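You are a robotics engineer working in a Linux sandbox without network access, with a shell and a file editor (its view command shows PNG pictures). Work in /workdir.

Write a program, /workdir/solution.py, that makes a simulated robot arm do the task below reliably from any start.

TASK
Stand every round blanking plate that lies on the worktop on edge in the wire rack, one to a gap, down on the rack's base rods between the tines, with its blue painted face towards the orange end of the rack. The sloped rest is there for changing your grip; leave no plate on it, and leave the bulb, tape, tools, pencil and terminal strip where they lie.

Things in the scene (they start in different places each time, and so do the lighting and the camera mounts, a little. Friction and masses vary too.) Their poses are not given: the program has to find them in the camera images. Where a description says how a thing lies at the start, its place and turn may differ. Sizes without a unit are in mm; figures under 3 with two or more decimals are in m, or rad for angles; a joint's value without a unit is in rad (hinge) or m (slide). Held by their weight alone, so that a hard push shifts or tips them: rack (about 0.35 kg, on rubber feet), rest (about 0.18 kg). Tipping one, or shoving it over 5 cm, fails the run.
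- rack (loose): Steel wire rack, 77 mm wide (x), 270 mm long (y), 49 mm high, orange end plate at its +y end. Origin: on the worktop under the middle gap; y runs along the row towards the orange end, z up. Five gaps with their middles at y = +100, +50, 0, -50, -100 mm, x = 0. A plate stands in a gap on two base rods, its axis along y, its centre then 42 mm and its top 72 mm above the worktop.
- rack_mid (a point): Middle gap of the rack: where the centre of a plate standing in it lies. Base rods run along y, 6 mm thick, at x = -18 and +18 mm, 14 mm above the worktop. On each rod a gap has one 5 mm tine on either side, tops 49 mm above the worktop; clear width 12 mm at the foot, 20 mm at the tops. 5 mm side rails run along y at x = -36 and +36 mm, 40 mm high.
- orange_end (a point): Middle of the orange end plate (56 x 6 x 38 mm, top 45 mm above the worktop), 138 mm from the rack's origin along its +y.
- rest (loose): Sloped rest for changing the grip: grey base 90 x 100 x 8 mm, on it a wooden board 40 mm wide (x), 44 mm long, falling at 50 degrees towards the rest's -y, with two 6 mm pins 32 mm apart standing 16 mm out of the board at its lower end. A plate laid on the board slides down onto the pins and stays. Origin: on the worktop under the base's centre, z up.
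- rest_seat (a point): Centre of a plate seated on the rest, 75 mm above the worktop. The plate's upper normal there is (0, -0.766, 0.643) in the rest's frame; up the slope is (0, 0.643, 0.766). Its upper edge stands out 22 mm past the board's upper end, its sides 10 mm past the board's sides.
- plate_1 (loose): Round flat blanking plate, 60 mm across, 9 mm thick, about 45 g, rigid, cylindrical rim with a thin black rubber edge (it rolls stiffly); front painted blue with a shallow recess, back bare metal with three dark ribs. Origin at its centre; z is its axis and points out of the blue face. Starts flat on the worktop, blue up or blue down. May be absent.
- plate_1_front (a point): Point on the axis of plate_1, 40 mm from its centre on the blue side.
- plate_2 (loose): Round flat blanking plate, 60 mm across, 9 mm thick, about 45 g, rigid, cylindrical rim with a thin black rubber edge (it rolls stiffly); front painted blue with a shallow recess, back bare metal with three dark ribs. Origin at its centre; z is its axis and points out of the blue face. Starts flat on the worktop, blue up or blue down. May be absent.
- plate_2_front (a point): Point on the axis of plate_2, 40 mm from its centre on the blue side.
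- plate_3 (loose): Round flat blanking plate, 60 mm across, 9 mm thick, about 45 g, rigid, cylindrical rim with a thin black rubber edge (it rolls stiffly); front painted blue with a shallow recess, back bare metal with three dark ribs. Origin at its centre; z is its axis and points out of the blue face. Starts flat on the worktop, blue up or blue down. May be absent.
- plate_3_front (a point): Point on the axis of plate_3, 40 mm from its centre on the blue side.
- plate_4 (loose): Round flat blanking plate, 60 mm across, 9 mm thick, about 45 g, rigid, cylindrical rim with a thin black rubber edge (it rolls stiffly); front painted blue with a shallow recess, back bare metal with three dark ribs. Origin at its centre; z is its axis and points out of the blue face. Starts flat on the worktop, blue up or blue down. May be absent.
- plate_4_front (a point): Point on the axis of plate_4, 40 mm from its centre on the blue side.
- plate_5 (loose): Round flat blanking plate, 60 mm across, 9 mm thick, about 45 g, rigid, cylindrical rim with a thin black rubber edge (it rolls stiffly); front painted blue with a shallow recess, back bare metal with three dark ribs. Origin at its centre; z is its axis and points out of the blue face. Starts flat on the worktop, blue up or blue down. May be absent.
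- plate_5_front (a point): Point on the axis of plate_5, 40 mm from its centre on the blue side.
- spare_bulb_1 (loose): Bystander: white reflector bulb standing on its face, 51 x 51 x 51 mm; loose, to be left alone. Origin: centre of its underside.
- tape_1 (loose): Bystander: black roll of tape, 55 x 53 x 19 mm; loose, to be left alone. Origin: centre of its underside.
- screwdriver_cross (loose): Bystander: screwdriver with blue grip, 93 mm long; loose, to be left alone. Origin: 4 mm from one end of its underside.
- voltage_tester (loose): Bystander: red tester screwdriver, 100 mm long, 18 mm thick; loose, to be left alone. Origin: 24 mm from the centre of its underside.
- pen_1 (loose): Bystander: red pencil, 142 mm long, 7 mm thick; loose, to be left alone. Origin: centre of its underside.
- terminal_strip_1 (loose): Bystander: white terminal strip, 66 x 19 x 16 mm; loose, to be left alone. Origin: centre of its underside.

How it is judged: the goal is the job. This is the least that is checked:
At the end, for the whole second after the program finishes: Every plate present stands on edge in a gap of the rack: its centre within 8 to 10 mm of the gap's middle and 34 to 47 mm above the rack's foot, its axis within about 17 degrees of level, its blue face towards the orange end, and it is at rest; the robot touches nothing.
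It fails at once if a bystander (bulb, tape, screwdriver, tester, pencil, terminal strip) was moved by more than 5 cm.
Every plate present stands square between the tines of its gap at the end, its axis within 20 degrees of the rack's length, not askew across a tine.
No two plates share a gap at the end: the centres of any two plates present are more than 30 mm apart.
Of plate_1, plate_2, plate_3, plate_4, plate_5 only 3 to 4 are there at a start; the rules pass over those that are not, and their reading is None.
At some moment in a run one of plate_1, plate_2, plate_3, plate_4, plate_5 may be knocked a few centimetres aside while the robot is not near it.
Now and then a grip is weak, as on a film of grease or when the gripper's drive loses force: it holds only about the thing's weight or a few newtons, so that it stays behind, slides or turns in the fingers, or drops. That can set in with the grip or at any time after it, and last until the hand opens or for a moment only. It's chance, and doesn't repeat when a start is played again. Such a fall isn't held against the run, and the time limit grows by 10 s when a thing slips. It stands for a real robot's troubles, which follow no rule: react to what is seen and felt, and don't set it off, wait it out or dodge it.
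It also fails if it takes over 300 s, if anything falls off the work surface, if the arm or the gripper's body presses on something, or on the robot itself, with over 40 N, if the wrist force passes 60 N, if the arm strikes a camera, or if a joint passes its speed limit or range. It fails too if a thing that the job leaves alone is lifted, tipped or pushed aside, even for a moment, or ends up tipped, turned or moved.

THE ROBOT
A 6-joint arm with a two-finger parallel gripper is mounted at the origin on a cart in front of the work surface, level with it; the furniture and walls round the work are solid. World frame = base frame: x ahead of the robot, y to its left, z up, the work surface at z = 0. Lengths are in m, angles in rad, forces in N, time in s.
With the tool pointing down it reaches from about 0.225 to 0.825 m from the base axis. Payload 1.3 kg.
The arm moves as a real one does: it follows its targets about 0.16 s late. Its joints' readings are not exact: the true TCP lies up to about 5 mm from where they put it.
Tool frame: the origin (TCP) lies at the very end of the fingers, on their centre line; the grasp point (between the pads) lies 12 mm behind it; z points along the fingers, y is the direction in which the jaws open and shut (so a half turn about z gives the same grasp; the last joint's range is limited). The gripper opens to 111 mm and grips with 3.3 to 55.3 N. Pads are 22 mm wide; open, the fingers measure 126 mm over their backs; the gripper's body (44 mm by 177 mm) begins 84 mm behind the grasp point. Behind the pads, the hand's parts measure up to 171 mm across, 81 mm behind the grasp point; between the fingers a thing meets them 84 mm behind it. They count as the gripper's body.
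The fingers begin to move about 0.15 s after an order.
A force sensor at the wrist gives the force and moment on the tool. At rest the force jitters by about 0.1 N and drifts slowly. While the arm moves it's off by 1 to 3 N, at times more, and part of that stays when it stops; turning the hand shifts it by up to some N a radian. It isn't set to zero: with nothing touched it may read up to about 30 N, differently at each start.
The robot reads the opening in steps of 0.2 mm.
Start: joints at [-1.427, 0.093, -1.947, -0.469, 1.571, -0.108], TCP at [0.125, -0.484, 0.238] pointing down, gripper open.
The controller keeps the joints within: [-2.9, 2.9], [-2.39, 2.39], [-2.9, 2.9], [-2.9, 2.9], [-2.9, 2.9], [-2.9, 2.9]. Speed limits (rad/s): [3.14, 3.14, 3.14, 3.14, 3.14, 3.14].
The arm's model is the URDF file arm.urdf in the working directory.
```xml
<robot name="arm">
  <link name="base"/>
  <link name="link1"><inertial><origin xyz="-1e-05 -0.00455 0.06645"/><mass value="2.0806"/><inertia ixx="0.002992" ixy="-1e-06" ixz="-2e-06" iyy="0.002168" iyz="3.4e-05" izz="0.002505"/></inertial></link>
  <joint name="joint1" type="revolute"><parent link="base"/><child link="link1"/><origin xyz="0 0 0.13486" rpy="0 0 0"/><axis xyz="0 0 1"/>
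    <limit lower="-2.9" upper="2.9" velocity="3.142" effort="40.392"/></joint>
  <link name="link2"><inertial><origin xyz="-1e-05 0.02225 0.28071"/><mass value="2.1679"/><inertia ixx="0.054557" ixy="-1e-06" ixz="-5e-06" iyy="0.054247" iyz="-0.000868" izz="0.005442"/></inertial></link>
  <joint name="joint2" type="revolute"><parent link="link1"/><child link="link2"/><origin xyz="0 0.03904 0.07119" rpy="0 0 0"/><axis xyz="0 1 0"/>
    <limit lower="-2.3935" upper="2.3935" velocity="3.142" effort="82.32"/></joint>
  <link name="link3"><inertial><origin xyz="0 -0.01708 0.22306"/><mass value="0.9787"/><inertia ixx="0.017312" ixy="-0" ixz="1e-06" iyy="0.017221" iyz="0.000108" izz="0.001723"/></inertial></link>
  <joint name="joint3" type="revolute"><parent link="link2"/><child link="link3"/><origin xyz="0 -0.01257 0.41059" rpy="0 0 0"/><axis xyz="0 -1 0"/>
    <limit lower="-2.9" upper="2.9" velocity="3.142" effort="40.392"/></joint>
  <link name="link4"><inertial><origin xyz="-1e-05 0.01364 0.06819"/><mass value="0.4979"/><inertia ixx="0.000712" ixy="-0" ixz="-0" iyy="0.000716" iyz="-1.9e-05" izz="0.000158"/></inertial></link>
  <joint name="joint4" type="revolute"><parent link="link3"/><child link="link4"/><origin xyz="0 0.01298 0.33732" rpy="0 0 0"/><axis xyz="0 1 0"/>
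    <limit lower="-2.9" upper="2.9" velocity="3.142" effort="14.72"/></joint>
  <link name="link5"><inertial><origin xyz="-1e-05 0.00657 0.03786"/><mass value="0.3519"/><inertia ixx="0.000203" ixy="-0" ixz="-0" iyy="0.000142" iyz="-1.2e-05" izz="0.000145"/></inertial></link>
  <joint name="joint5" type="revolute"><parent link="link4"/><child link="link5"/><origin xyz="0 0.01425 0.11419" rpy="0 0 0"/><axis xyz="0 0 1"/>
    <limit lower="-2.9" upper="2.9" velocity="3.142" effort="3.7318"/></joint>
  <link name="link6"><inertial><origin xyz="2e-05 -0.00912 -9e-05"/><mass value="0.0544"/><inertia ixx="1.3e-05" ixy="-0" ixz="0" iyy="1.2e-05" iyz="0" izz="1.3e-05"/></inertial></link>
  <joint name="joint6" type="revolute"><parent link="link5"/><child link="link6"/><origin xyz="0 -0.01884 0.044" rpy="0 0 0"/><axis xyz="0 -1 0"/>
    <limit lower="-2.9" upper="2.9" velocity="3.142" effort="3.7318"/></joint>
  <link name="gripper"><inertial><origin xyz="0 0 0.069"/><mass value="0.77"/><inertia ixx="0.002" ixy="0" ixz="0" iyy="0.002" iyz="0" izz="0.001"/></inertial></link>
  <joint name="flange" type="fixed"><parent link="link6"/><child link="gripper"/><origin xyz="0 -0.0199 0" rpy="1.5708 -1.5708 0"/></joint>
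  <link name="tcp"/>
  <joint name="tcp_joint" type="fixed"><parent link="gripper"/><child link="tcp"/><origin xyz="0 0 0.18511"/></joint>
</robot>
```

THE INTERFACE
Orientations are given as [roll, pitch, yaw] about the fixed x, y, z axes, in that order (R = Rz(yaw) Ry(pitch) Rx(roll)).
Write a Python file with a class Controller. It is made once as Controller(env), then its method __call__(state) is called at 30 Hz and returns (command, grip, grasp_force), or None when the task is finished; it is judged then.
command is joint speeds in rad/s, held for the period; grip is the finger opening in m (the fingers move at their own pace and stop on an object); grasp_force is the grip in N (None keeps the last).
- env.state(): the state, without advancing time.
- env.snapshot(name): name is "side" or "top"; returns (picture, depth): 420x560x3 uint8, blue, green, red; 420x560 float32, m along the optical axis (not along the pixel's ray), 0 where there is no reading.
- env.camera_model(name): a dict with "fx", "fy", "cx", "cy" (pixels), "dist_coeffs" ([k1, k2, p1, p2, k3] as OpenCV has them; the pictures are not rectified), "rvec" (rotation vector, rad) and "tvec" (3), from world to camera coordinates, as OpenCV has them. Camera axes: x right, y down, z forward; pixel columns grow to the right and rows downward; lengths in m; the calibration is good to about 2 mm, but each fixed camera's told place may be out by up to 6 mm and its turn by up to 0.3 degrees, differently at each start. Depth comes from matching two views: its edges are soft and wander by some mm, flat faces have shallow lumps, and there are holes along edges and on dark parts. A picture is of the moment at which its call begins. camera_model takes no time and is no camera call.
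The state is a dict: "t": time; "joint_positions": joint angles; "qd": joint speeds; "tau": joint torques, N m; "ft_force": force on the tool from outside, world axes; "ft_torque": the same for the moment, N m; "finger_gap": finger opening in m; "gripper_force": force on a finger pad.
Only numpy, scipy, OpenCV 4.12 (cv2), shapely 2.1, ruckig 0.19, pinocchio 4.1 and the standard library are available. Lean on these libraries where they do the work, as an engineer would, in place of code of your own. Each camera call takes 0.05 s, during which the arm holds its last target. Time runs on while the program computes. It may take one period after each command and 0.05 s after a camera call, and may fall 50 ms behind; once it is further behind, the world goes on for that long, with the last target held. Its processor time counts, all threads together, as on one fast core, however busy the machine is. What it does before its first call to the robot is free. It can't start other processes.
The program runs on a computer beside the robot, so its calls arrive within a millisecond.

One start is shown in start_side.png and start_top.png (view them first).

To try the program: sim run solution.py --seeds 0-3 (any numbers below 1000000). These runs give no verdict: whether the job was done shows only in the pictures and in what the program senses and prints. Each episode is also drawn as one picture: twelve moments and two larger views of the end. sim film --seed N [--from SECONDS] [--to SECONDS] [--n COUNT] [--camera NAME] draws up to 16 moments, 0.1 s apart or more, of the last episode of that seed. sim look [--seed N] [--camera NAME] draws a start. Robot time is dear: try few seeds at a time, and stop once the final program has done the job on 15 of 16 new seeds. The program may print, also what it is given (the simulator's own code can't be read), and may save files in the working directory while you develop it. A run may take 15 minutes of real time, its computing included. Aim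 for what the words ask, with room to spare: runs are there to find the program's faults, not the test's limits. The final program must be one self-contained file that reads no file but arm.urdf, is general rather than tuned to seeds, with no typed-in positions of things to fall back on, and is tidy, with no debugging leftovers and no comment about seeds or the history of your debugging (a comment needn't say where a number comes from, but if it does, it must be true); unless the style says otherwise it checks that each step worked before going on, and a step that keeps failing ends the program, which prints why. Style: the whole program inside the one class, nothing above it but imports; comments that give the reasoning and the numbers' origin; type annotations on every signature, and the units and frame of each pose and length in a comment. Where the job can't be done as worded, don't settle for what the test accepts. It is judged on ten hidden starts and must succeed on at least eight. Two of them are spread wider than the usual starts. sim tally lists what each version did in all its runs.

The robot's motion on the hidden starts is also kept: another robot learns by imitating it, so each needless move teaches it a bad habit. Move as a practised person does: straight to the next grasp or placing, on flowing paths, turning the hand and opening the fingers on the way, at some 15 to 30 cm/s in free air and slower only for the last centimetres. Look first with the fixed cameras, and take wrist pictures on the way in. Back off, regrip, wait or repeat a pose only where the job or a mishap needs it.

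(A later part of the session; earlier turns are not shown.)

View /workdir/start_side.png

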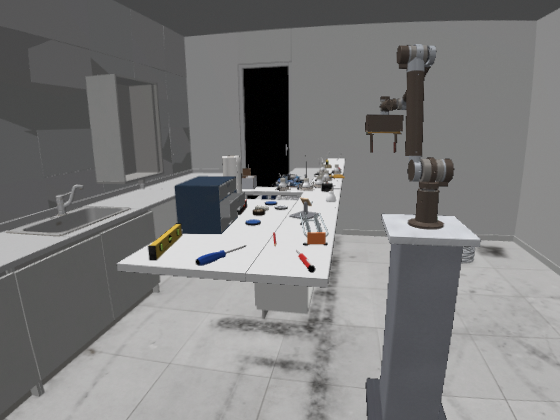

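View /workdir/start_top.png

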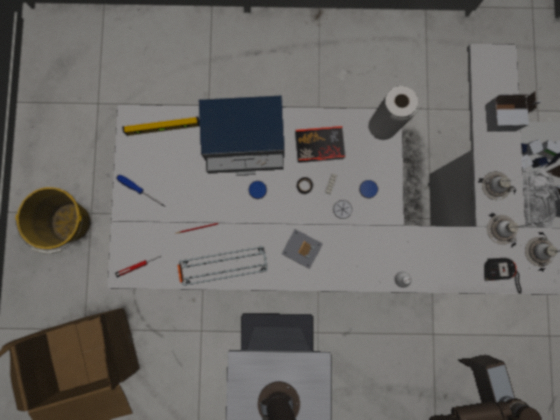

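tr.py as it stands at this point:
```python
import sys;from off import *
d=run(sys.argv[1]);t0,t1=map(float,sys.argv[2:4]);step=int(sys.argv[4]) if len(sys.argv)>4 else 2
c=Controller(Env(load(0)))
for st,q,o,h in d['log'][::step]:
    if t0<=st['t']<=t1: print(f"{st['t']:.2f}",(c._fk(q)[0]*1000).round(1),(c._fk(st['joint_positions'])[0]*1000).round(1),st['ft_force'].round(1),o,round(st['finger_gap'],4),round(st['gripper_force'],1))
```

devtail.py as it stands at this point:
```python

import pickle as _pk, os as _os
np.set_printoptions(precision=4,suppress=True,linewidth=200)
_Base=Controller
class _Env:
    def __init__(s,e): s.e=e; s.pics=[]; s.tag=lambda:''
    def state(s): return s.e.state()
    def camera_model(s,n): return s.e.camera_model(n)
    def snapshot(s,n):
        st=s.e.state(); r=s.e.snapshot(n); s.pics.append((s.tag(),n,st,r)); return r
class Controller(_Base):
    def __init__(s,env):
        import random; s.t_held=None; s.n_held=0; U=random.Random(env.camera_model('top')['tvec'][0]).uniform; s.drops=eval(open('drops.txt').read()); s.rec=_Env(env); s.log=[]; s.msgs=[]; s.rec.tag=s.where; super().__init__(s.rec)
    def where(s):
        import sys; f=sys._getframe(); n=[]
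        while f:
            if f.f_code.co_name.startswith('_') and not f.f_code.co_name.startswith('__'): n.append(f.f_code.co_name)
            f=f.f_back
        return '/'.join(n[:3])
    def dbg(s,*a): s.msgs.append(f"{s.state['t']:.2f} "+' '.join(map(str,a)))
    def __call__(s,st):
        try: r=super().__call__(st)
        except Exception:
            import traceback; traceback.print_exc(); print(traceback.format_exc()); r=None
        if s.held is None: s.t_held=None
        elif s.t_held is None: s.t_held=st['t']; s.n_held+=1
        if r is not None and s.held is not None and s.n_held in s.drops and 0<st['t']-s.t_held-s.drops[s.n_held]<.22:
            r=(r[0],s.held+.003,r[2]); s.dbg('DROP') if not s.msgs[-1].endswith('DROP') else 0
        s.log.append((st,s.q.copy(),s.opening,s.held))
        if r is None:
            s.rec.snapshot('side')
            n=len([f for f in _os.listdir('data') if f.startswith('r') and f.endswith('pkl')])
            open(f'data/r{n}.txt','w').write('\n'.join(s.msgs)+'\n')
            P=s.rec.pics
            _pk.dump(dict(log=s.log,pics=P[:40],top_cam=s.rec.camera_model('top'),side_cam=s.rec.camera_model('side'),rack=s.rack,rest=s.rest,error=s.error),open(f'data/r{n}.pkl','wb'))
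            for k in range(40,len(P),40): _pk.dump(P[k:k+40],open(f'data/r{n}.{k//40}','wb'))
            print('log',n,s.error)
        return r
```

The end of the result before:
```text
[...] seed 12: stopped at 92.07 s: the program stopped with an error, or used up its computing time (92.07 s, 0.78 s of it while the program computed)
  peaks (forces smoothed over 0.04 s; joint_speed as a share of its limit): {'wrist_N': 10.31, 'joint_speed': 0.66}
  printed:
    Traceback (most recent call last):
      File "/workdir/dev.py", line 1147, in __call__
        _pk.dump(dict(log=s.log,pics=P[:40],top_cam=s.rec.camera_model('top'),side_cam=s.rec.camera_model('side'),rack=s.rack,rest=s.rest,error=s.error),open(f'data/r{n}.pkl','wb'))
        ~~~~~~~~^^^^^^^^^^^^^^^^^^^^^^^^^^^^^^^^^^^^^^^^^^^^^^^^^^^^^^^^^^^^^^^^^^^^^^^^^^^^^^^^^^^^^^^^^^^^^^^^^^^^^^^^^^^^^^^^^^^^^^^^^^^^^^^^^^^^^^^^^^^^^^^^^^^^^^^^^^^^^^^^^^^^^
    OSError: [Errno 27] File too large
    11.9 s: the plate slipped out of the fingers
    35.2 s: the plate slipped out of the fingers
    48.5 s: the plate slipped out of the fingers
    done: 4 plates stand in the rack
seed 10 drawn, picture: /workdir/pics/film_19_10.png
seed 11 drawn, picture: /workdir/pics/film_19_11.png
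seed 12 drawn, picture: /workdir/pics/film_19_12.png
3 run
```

```bash
cd /workdir; sed -i 's/P\[:40\]/P[:25]/; s/range(40,len(P),40)/range(25,len(P),25)/; s/k+40/k+25/; s/k\/\/40/k\/\/25/' devtail.py; cat > lg.sh <<'E'
for i in "$@"; do echo == $i; grep -v -e ' hand' -e 'lay False' -e 'reach' -e ' pinch' -e 'closed 0.0[05][89].* \(29\|3\)' -e 'relook  True' -e 'axis=array(\[-0., -0., -1.\])' data/r$i.txt | sed 's/Controller.//g;s/array//g'| cut -c1-230; done
E
ls data/*.txt; sh lg.sh 7 8 9
```

View /workdir/pics/film_19_10.png

```text
data/r0.txt
data/r1.txt
data/r2.txt
data/r3.txt
data/r4.txt
data/r5.txt
data/r6.txt
data/r7.txt
data/r8.txt
data/r9.txt
== 7
0.00 rest [ 0.4997 -0.0942 -0.8247] 6.084568977355957 rack [ 0.6032  0.1658 -0.2379] 48.586402893066406
0.00 plates [(([ 0.3892, -0.2261]), True), (([ 0.5119, -0.2577]), True), (([ 0.6567, -0.1269]), True)]
3.92 touch True True -0.0011 -0.001
7.42 refit [0. 0. 0.] 1.04 1
7.96 seated [0.0003 0.0003] -1201.44
11.56 MISHAP the plate slipped out of the fingers
13.86 refit [-0.      0.0001 -0.0003] 1.0 1
13.86 refit [ 0.      0.     -0.0001] 1.0 1
13.86 seated [0.0004 0.0002] -1334.56
13.86 stock [] [-0.1, -0.05, 0.0, 0.05, 0.1] [Plate(centre=([ 0.5121, -0.2578,  0.0045]), normal=([0., 0., 1.]), blue_up=True, place='flat'), Plate(centre=([ 0.6566, -0.1269,  0.0045]), normal=([0., 0., 1.]), blue_up=True, place='
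21.11 stand False 0.0
21.36 refit [-0.     -0.0002  0.0014] 1.01 1
24.68 touch False False 0.0002 0.0017
27.98 refit [ 0.     -0.0002 -0.0005] 1.06 1
28.51 seated [ 0.0008 -0.0002] -1201.27
33.08 DROP
33.51 MISHAP the plate slipped out of the fingers
35.98 refit [-0.0001 -0.     -0.004 ] 1.0 1
35.98 refit [-0.     -0.      0.0004] 1.02 1
35.98 seated [ 0.0268 -0.1442] 0.0
35.98 stock [0.0] [-0.1, -0.05, 0.05, 0.1] [Plate(centre=([ 0.5633, -0.2443,  0.0045]), normal=([0., 0., 1.]), blue_up=True, place='flat'), Plate(centre=([ 0.5896, -0.0206,  0.0045]), normal=([0., 0., 1.]), blue_up=False, place='f
39.07 touch False False 0.0003 0.0017
42.37 refit [-0.     -0.      0.0004] 1.06 1
42.90 seated [ 0.003 -0.003] -696.45
49.52 stand False 0.0
49.77 refit [-0.     -0.     -0.0021] 1.01 1
53.32 touch False False 0.0003 0.0017
56.62 refit [-0.0001 -0.0002 -0.0004] 1.07 1
57.15 seated [-0.0006 -0.0012] -1114.64
64.27 stand False 0.0
64.52 refit [-0.0003 -0.0001 -0.0033] 1.01 1
66.95 refit [ 0.0001 -0.      0.0006] 1.0 1
66.95 refit [0.0001 0.0001 0.0009] 1.03 1
66.95 seated [ 0.0268 -0.1442] 0.0
66.95 stock [0.0, -0.05, -0.1] [0.05, 0.1] []
== 8
0.00 rest [0.5489 0.0396 0.0253] 4.42889404296875 rack [ 0.4899  0.3028 -0.1616] 42.474891662597656
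0.00 plates [(([ 0.4057, -0.2144]), True), (([ 0.501 , -0.3679]), True), (([ 0.5049, -0.2145]), False), (([ 0.5792, -0.1652]), True)]
4.00 touch True True -0.001 -0.0012
7.80 refit [0. 0. 0.] 1.04 1
8.33 seated [ 0.0025 -0.0003] -1050.76
11.90 MISHAP the plate slipped out of the fingers
14.27 refit [-0.      0.0001 -0.    ] 1.01 1
14.27 refit [ 0.     -0.      0.0002] 0.99 1
14.27 seated [0.0025 0.0017] -1418.95
14.27 stock [] [-0.1, -0.05, 0.0, 0.05, 0.1] [Plate(centre=([ 0.5009, -0.368 ,  0.0045]), normal=([0., 0., 1.]), blue_up=True, place='flat'), Plate(centre=([ 0.5048, -0.2144,  0.0045]), normal=([0., 0., 1.]), blue_up=False, place=
21.65 stand False 0.0
21.90 refit [ 0.0001 -0.      0.0067] 1.02 1
24.23 relook KNOCK True 21.0
26.05 touch False False 0.0005 0.0017
29.35 refit [ 0.0002 -0.0006 -0.0045] 1.05 1
29.88 seated [0.0022 0.0014] -1245.33
34.72 DROP
35.18 MISHAP the plate slipped out of the fingers
37.62 refit [ 0.0001  0.     -0.    ] 1.0 1
37.62 refit [-0.     -0.      0.0003] 1.0 1
37.62 seated [ 0.0506 -0.108 ] 0.0
37.62 stock [0.05] [-0.1, -0.05, 0.0, 0.1] [Plate(centre=([ 0.5009, -0.368 ,  0.0045]), normal=([0., 0., 1.]), blue_up=True, place='flat'), Plate(centre=([ 0.5489, -0.2167,  0.0045]), normal=([0., 0., 1.]), blue_up=False, place='f
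40.83 touch False False 0.0005 0.0017
44.33 refit [-0.0002  0.0005  0.0049] 1.04 1
44.87 seated [0.0041 0.0016] -995.36
48.47 MISHAP the plate slipped out of the fingers
50.83 refit [-0.0001  0.0001 -0.0042] 1.01 1
50.83 refit [-0.     -0.     -0.0004] 0.98 1
50.83 seated [0.0024 0.0008] -989.56
50.83 stock [0.05] [-0.1, -0.05, 0.0, 0.1] [Plate(centre=([ 0.501 , -0.368 ,  0.0045]), normal=([0., 0., 1.]), blue_up=True, place='flat'), Plate(centre=([ 0.549 , -0.2166,  0.0045]), normal=([0., 0., 1.]), blue_up=False, place='f
57.70 stand False 0.0
57.95 refit [ 0.     -0.0001  0.0042] 1.01 1
62.07 touch False False 0.0005 0.0017
65.53 refit [-0.     -0.0008 -0.0013] 1.06 1
66.07 seated [0.0045 0.0018] -742.47
72.65 stand False 0.0
72.90 refit [0.     0.0001 0.0027] 1.02 1
77.38 touch False False 0.0004 0.0017
81.42 refit [ 0.     -0.0001  0.0002] 1.08 1
81.95 seated [ 0.0012 -0.0005] -1195.99
89.33 stand False 0.0
89.58 refit [-0.     -0.     -0.0094] 1.02 1
91.75 refit [ 0.     -0.0001 -0.    ] 1.01 1
91.75 refit [-0.     -0.      0.0001] 1.07 1
91.75 seated [ 0.0506 -0.108 ] 0.0
91.75 stock [0.05, 0.0, -0.05, -0.1] [0.1] []
== 9
0.00 rest [ 0.5145 -0.006   0.2255] 5.072897434234619 rack [ 0.4626  0.1992 -0.1771] 49.98357391357422
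0.00 plates [(([ 0.4228, -0.3012]), True), (([ 0.5109, -0.2372]), False), (([ 0.6047, -0.1897]), True), (([ 0.6329, -0.0763]), False)]
3.90 touch True True -0.0013 -0.0015
7.77 refit [-0.0001 -0.0002 -0.0002] 1.04 1
8.30 seated [0. 0.] -1183.28
12.53 DROP
13.00 MISHAP the plate slipped out of the fingers
15.23 refit [0. 0. 0.] 1.0 1
15.23 refit [ 0.0002  0.     -0.0002] 1.02 1
15.23 seated [ 0.0268 -0.1442] 0.0
15.23 fallen (np.int64(197), np.int64(227)) [0.5131 0.2324 0.0308] [ 0.9842 -0.1706  0.0483] -382 2760
15.23 stock [] [-0.1, -0.05, 0.0, 0.05, 0.1] [Plate(centre=([ 0.5111, -0.2372,  0.0045]), normal=([0., 0., 1.]), blue_up=False, place='flat'), Plate(centre=([ 0.6045, -0.1899,  0.0045]), normal=([0., 0., 1.]), blue_up=True, place=
15.23 grip Grip(axis=([ 0.0476, -0.0082, -0.9988]), jaw=([ 0.9842, -0.1706,  0.0483]), opening=0.026, by_rim=False) 0.0044
20.65 retrieve False 0.014980331811650127
25.62 seated [0.0015 0.0034] -1154.88
31.53 stand False 0.0
31.78 refit [ 0.      0.     -0.0004] 1.01 1
33.55 relook KNOCK True 23.0
35.33 touch False False 0.0003 0.0017
36.85 DROP
37.32 MISHAP the plate slipped out of the fingers
40.15 refit [0.0024 0.0001 0.0039] 0.99 1
40.15 refit [-0.0003 -0.      0.    ] 1.01 1
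40.15 seated [ 0.0268 -0.1442] 0.0
40.15 stock [0.05] [-0.1, -0.05, 0.0, 0.1] [Plate(centre=([ 0.5111, -0.2372,  0.0045]), normal=([0., 0., 1.]), blue_up=False, place='flat'), Plate(centre=([ 0.6046, -0.0209,  0.0045]), normal=([0., 0., 1.]), blue_up=True, place='f
43.20 touch False False 0.0004 0.0017
46.60 refit [0.     0.     0.0002] 1.06 1
47.13 seated [ 0.0007 -0.0006] -655.66
53.82 stand False 0.0
54.07 refit [ 0.     -0.0001 -0.0007] 1.0 1
57.28 touch False False 0.0004 0.0017
60.58 refit [ 0.0001 -0.      0.0003] 1.08 1
61.12 seated [ 0.0013 -0.0006] -1130.07
68.37 stand False 0.0
68.62 refit [0.0001 0.     0.0006] 1.0 1
72.30 touch False False 0.0001 0.0017
75.70 refit [-0.0001 -0.0004 -0.0001] 1.11 1
76.23 seated [ 0.0006 -0.0004] -1164.95
83.35 stand False 0.0
83.60 refit [-0.0001  0.0002  0.0093] 1.01 1
85.93 refit [ 0.0001 -0.0001 -0.0088] 1.0 1
85.93 refit [-0.     -0.      0.0003] 1.09 1
85.93 seated [ 0.0086 -0.027 ] 896.84
85.93 fallen (np.int64(224), np.int64(246)) [0.4531 0.1501 0.0389] [0.1576 0.9873 0.0194] -632 2160
85.93 blue -0.05 0
85.93 stock [0.05, 0.0, 0.1] [-0.1] [Plate(centre=([0.4531, 0.1501, 0.0389]), normal=([0.1576, 0.9873, 0.0194]), blue_up=False, place='astray')]
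85.93 grip Grip(axis=([ 0.0031,  0.0192, -0.9998]), jaw=([0.1576, 0.9873, 0.0194]), opening=0.038, by_rim=False) 0.0067
90.90 retrieve False 0.014946326988238555
92.02 MISHAP the plate slipped out of the fingers
94.65 refit [-0.      0.      0.0079] 1.0 1
94.65 refit [ 0. -0. -0.] 1.08 1
94.65 seated [ 0.0102 -0.0308] 836.07
94.65 fallen (np.int64(224), np.int64(246)) [0.4537 0.1504 0.0374] [0.1739 0.9847 0.0112] -611 2700
94.65 blue -0.05 0
94.65 stock [0.05, 0.0, 0.1] [-0.1] [Plate(centre=([0.4537, 0.1504, 0.0374]), normal=([0.1739, 0.9847, 0.0112]), blue_up=False, place='astray')]
94.65 grip Grip(axis=([ 0.0019,  0.011 , -0.9999]), jaw=([0.1739, 0.9847, 0.0112]), opening=0.038, by_rim=False) 0.0069
99.64 retrieve False 0.014944327020811608
105.08 seated [0.0007 0.0042] -1149.03
112.56 stand False 0.0
112.81 refit [ 0.0001 -0.0002 -0.0044] 0.99 1
114.78 refit [-0.      0.0001  0.0033] 1.0 1
114.78 refit [ 0.0001 -0.0001  0.0024] 1.05 1
114.78 seated [ 0.0828 -0.1463] 0.0
114.78 fallen (np.int64(240), np.int64(248)) [0.4451 0.1015 0.0422] [0.191  0.9791 0.0699] -529 2160
114.78 blue -0.1 0
114.78 stock [0.05, 0.0, 0.1] [-0.05] [Plate(centre=([0.4451, 0.1015, 0.0422]), normal=([0.191 , 0.9791, 0.0699]), blue_up=False, place='astray')]
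114.78 grip Grip(axis=([ 0.0134,  0.0687, -0.9976]), jaw=([-0.191 , -0.9791, -0.0699]), opening=0.038, by_rim=False) 0.0092
119.55 retrieve False 0.014928165082796636
124.25 seated [0.0023 0.0026] -823.4
129.40 stand False 0.0
129.65 refit [ 0.      0.     -0.0058] 1.01 1
131.68 refit [-0.     -0.0001  0.0047] 1.0 1
131.68 refit [-0.0001 -0.0001 -0.0022] 1.08 1
131.68 seated [ 0.0433 -0.1478] 0.0
131.68 stock [0.05, 0.0, 0.1, -0.05] [-0.1] []
```

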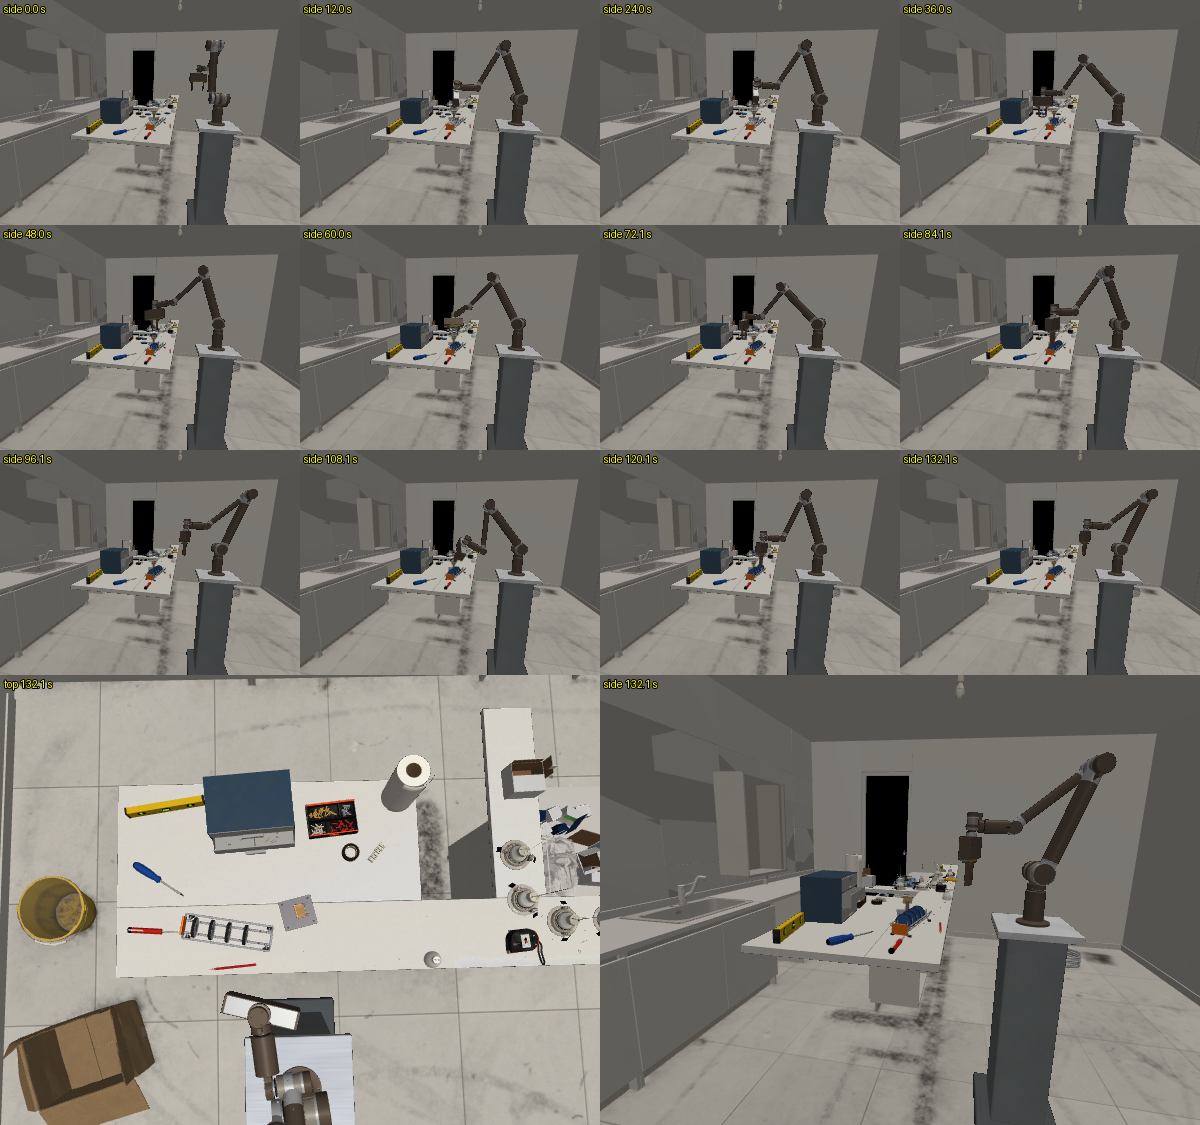

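```bash
cd /workdir; python3 tr.py 7 10.9 11.6 1; grep -e closed -e pinch data/r[789].txt | cut -c1-170 | grep -A1 -e '^[^ ]*:\(8\.\|44\.\|76\.\|105\|124\|90\)'; grep closed data/r9.txt; sim film --seed 10 --from 83 --to 86 --n 4 --camera top
```

```text
10.93 [507.9 -91.2  86.2] [507.8 -91.2  86. ] [-2.9  8.6 -5.2] 0.0 0.0089 29.9
10.96 [507.9 -91.2  86.2] [507.8 -91.2  86. ] [-2.9  8.5 -5.3] 0.0 0.0089 29.9
10.99 [508.  -91.1  86.4] [507.8 -91.2  86. ] [-2.7  8.6 -5.2] 0.0 0.0089 29.9
11.03 [508.3 -90.9  87. ] [507.8 -91.2  86. ] [-2.9  8.6 -5.3] 0.0 0.0089 29.9
11.06 [508.6 -90.6  88. ] [507.8 -91.1  86.1] [-2.9  8.4 -5.3] 0.0 0.0089 12.7
11.09 [509.1 -90.2  89.2] [507.8 -91.1  86.1] [-3.1  8.6 -5.1] 0.0 0.0089 4.0
11.12 [509.6 -89.8  90.4] [507.8 -91.1  86.1] [-3.   8.6 -5.3] 0.0 0.0089 2.5
11.16 [510.  -89.4  91.6] [507.8 -91.1  86.1] [-2.9  8.8 -5.2] 0.0 0.0089 2.2
11.19 [510.5 -89.1  92.7] [507.5 -91.1  86.1] [-2.8  8.9 -5.4] 0.0 0.0089 2.2
11.22 [510.8 -88.8  93.6] [507.2 -91.   86.3] [-3.4  8.5 -5.5] 0.0 0.0089 2.2
11.26 [511.1 -88.6  94.3] [507.2 -91.   86.7] [-2.9  8.3 -6. ] 0.0 0.0089 2.2
11.29 [511.4 -88.3  95.1] [507.7 -91.1  87.5] [-2.8  8.6 -6.1] 0.0 0.0089 2.2
11.32 [511.9 -87.9  96.3] [508.4 -91.   88.9] [-2.7  8.8 -5.8] 0.0 0.0089 2.2
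11.36 [512.6 -87.3  98.3] [509.3 -90.8  90.6] [-3.4  8.9 -5.3] 0.0 0.0089 2.2
11.39 [513.7 -86.4 101. ] [510.3 -90.6  92.3] [-3.4  8.4 -5.5] 0.0 0.0089 2.2
11.43 [515.  -85.4 104.3] [511.1 -90.1  93.9] [-3.8  8.4 -5.8] 0.0 0.0089 2.2
11.46 [516.4 -84.2 107.9] [511.8 -89.6  95.5] [-3.1  8.8 -5.8] 0.0 0.0089 2.2
11.49 [517.9 -83.  111.7] [512.7 -88.9  97.4] [-3.5  8.4 -5.9] 0.0 0.0089 2.1
11.53 [519.3 -81.8 115.4] [513.9 -88.1  99.8] [-3.9  9.  -5.9] 0.0 0.0067 0.0
11.56 [520.6 -80.6 118.6] [515.4 -87.4 102.8] [-3.9  8.5 -5.7] 0.0 0.0034 0.0
11.59 [521.7 -79.5 121.2] [517.2 -86.4 106.3] [-3.7  8.7 -5.9] 0.0 0.0017 0.0
data/r8.txt:8.33 pinch (np.float64(4.672293109752173), array([-0.0163,  0.6428,  0.766 ]), 1, 0.05) [-0.1, -0.05, 0.0, 0.05, 0.1]
data/r8.txt:11.33 closed 0.00888 29.9
--
data/r8.txt:44.87 pinch (np.float64(1.3764388910831298), array([-0.0205,  0.6427,  0.766 ]), -1, 0.0) [-0.1, -0.05, 0.0, 0.1]
data/r8.txt:47.87 closed 0.00888 29.9
--
data/r9.txt:8.30 pinch (np.float64(4.5645643033424435), array([-0.1438,  0.6267,  0.766 ]), 1, 0.05) [-0.1, -0.05, 0.0, 0.05, 0.1]
data/r9.txt:11.30 closed 0.00888 30.0
--
data/r9.txt:76.23 pinch (np.float64(6.452863710371204), array([-0.1459,  0.6262,  0.766 ]), 1, 0.1) [-0.1, 0.1]
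data/r9.txt:79.23 closed 0.00888 29.9
--
data/r9.txt:105.08 pinch (np.float64(7.874222279846764), array([-0.4316,  0.5276,  0.7318]), -1, -0.1) [-0.1]
data/r9.txt:108.41 closed 0.00888 30.0
--
data/r9.txt:124.25 pinch (np.float64(0.7103021920885666), array([-0.1505,  0.6252,  0.766 ]), -1, -0.05) [-0.05]
data/r9.txt:125.98 closed 0.00888 30.0
4.55 closed 0.0588 30.0
11.30 closed 0.00888 30.0
21.10 closed 0.00888 29.9
27.35 closed 0.00888 29.9
35.78 closed 0.05904 30.0
43.65 closed 0.05904 30.0
50.27 closed 0.00888 30.0
57.73 closed 0.05904 30.0
64.12 closed 0.00888 29.9
72.75 closed 0.05904 30.0
79.23 closed 0.00888 29.9
91.38 closed 0.00888 29.9
100.12 closed 0.00888 30.0
108.41 closed 0.00888 30.0
120.03 closed 0.00888 29.6
125.98 closed 0.00888 30.0
picture: /workdir/pics/part_0_10.png
```

View /workdir/pics/part_0_10.png

```bash
cd /workdir; grep pinch data/r9.txt | cut -c1-170; grep -e stock data/r9.txt | head -2; sim film --seed 10 --from 85 --to 86 --n 1 --camera side
```

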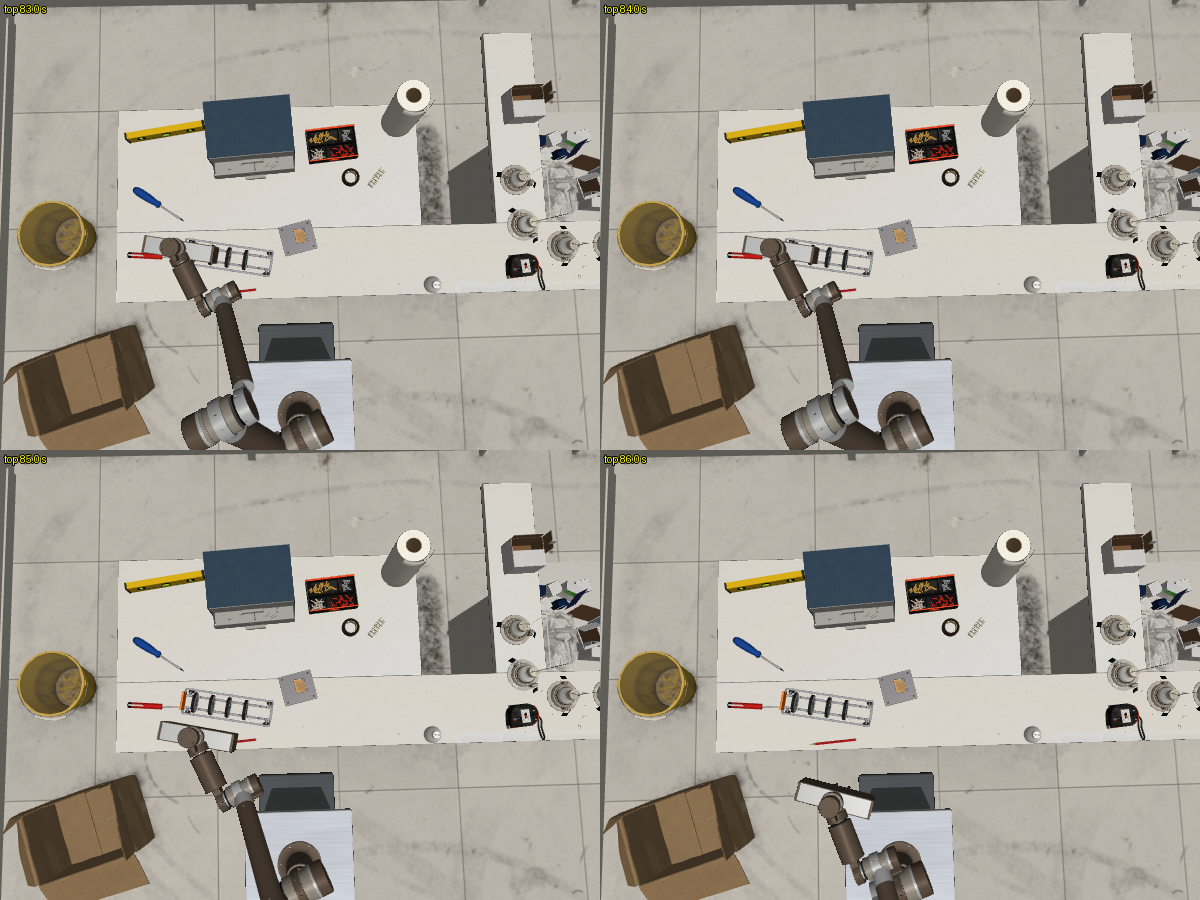

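```text
8.30 pinch (np.float64(4.5645643033424435), array([-0.1438,  0.6267,  0.766 ]), 1, 0.05) [-0.1, -0.05, 0.0, 0.05, 0.1]
25.62 pinch (np.float64(3.868750936150655), array([-0.1438,  0.6267,  0.766 ]), 1, 0.05) [-0.1, -0.05, 0.0, 0.05, 0.1]
47.13 pinch (np.float64(3.1626136882724643), array([-0.146 ,  0.6262,  0.766 ]), -1, 0.0) [-0.1, -0.05, 0.0, 0.1]
61.12 pinch (np.float64(4.8322152692027585), array([-0.1455,  0.6263,  0.766 ]), 1, -0.05) [-0.1, -0.05, 0.1]
76.23 pinch (np.float64(6.452863710371204), array([-0.1459,  0.6262,  0.766 ]), 1, 0.1) [-0.1, 0.1]
105.08 pinch (np.float64(7.874222279846764), array([-0.4316,  0.5276,  0.7318]), -1, -0.1) [-0.1]
124.25 pinch (np.float64(0.7103021920885666), array([-0.1505,  0.6252,  0.766 ]), -1, -0.05) [-0.05]
15.23 stock [] [-0.1, -0.05, 0.0, 0.05, 0.1] [Controller.Plate(centre=array([ 0.5111, -0.2372,  0.0045]), normal=array([0., 0., 1.]), blue_up=False, place='flat'), Controller.Plate(centre=array([ 0.6045, -0.1899,  0.0045]), normal=array([0., 0., 1.]), blue_up=True, place='flat'), Controller.Plate(centre=array([ 0.6329, -0.0764,  0.0045]), normal=array([0., 0., 1.]), blue_up=False, place='flat'), Controller.Plate(centre=array([0.5131, 0.2324, 0.0308]), normal=array([ 0.9842, -0.1706,  0.0483]), blue_up=False, place='astray')]
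40.15 stock [0.05] [-0.1, -0.05, 0.0, 0.1] [Controller.Plate(centre=array([ 0.5111, -0.2372,  0.0045]), normal=array([0., 0., 1.]), blue_up=False, place='flat'), Controller.Plate(centre=array([ 0.6046, -0.0209,  0.0045]), normal=array([0., 0., 1.]), blue_up=True, place='flat'), Controller.Plate(centre=array([ 0.6476, -0.1976,  0.0045]), normal=array([0., 0., 1.]), blue_up=True, place='flat')]
picture: /workdir/pics/part_1_10.png
```

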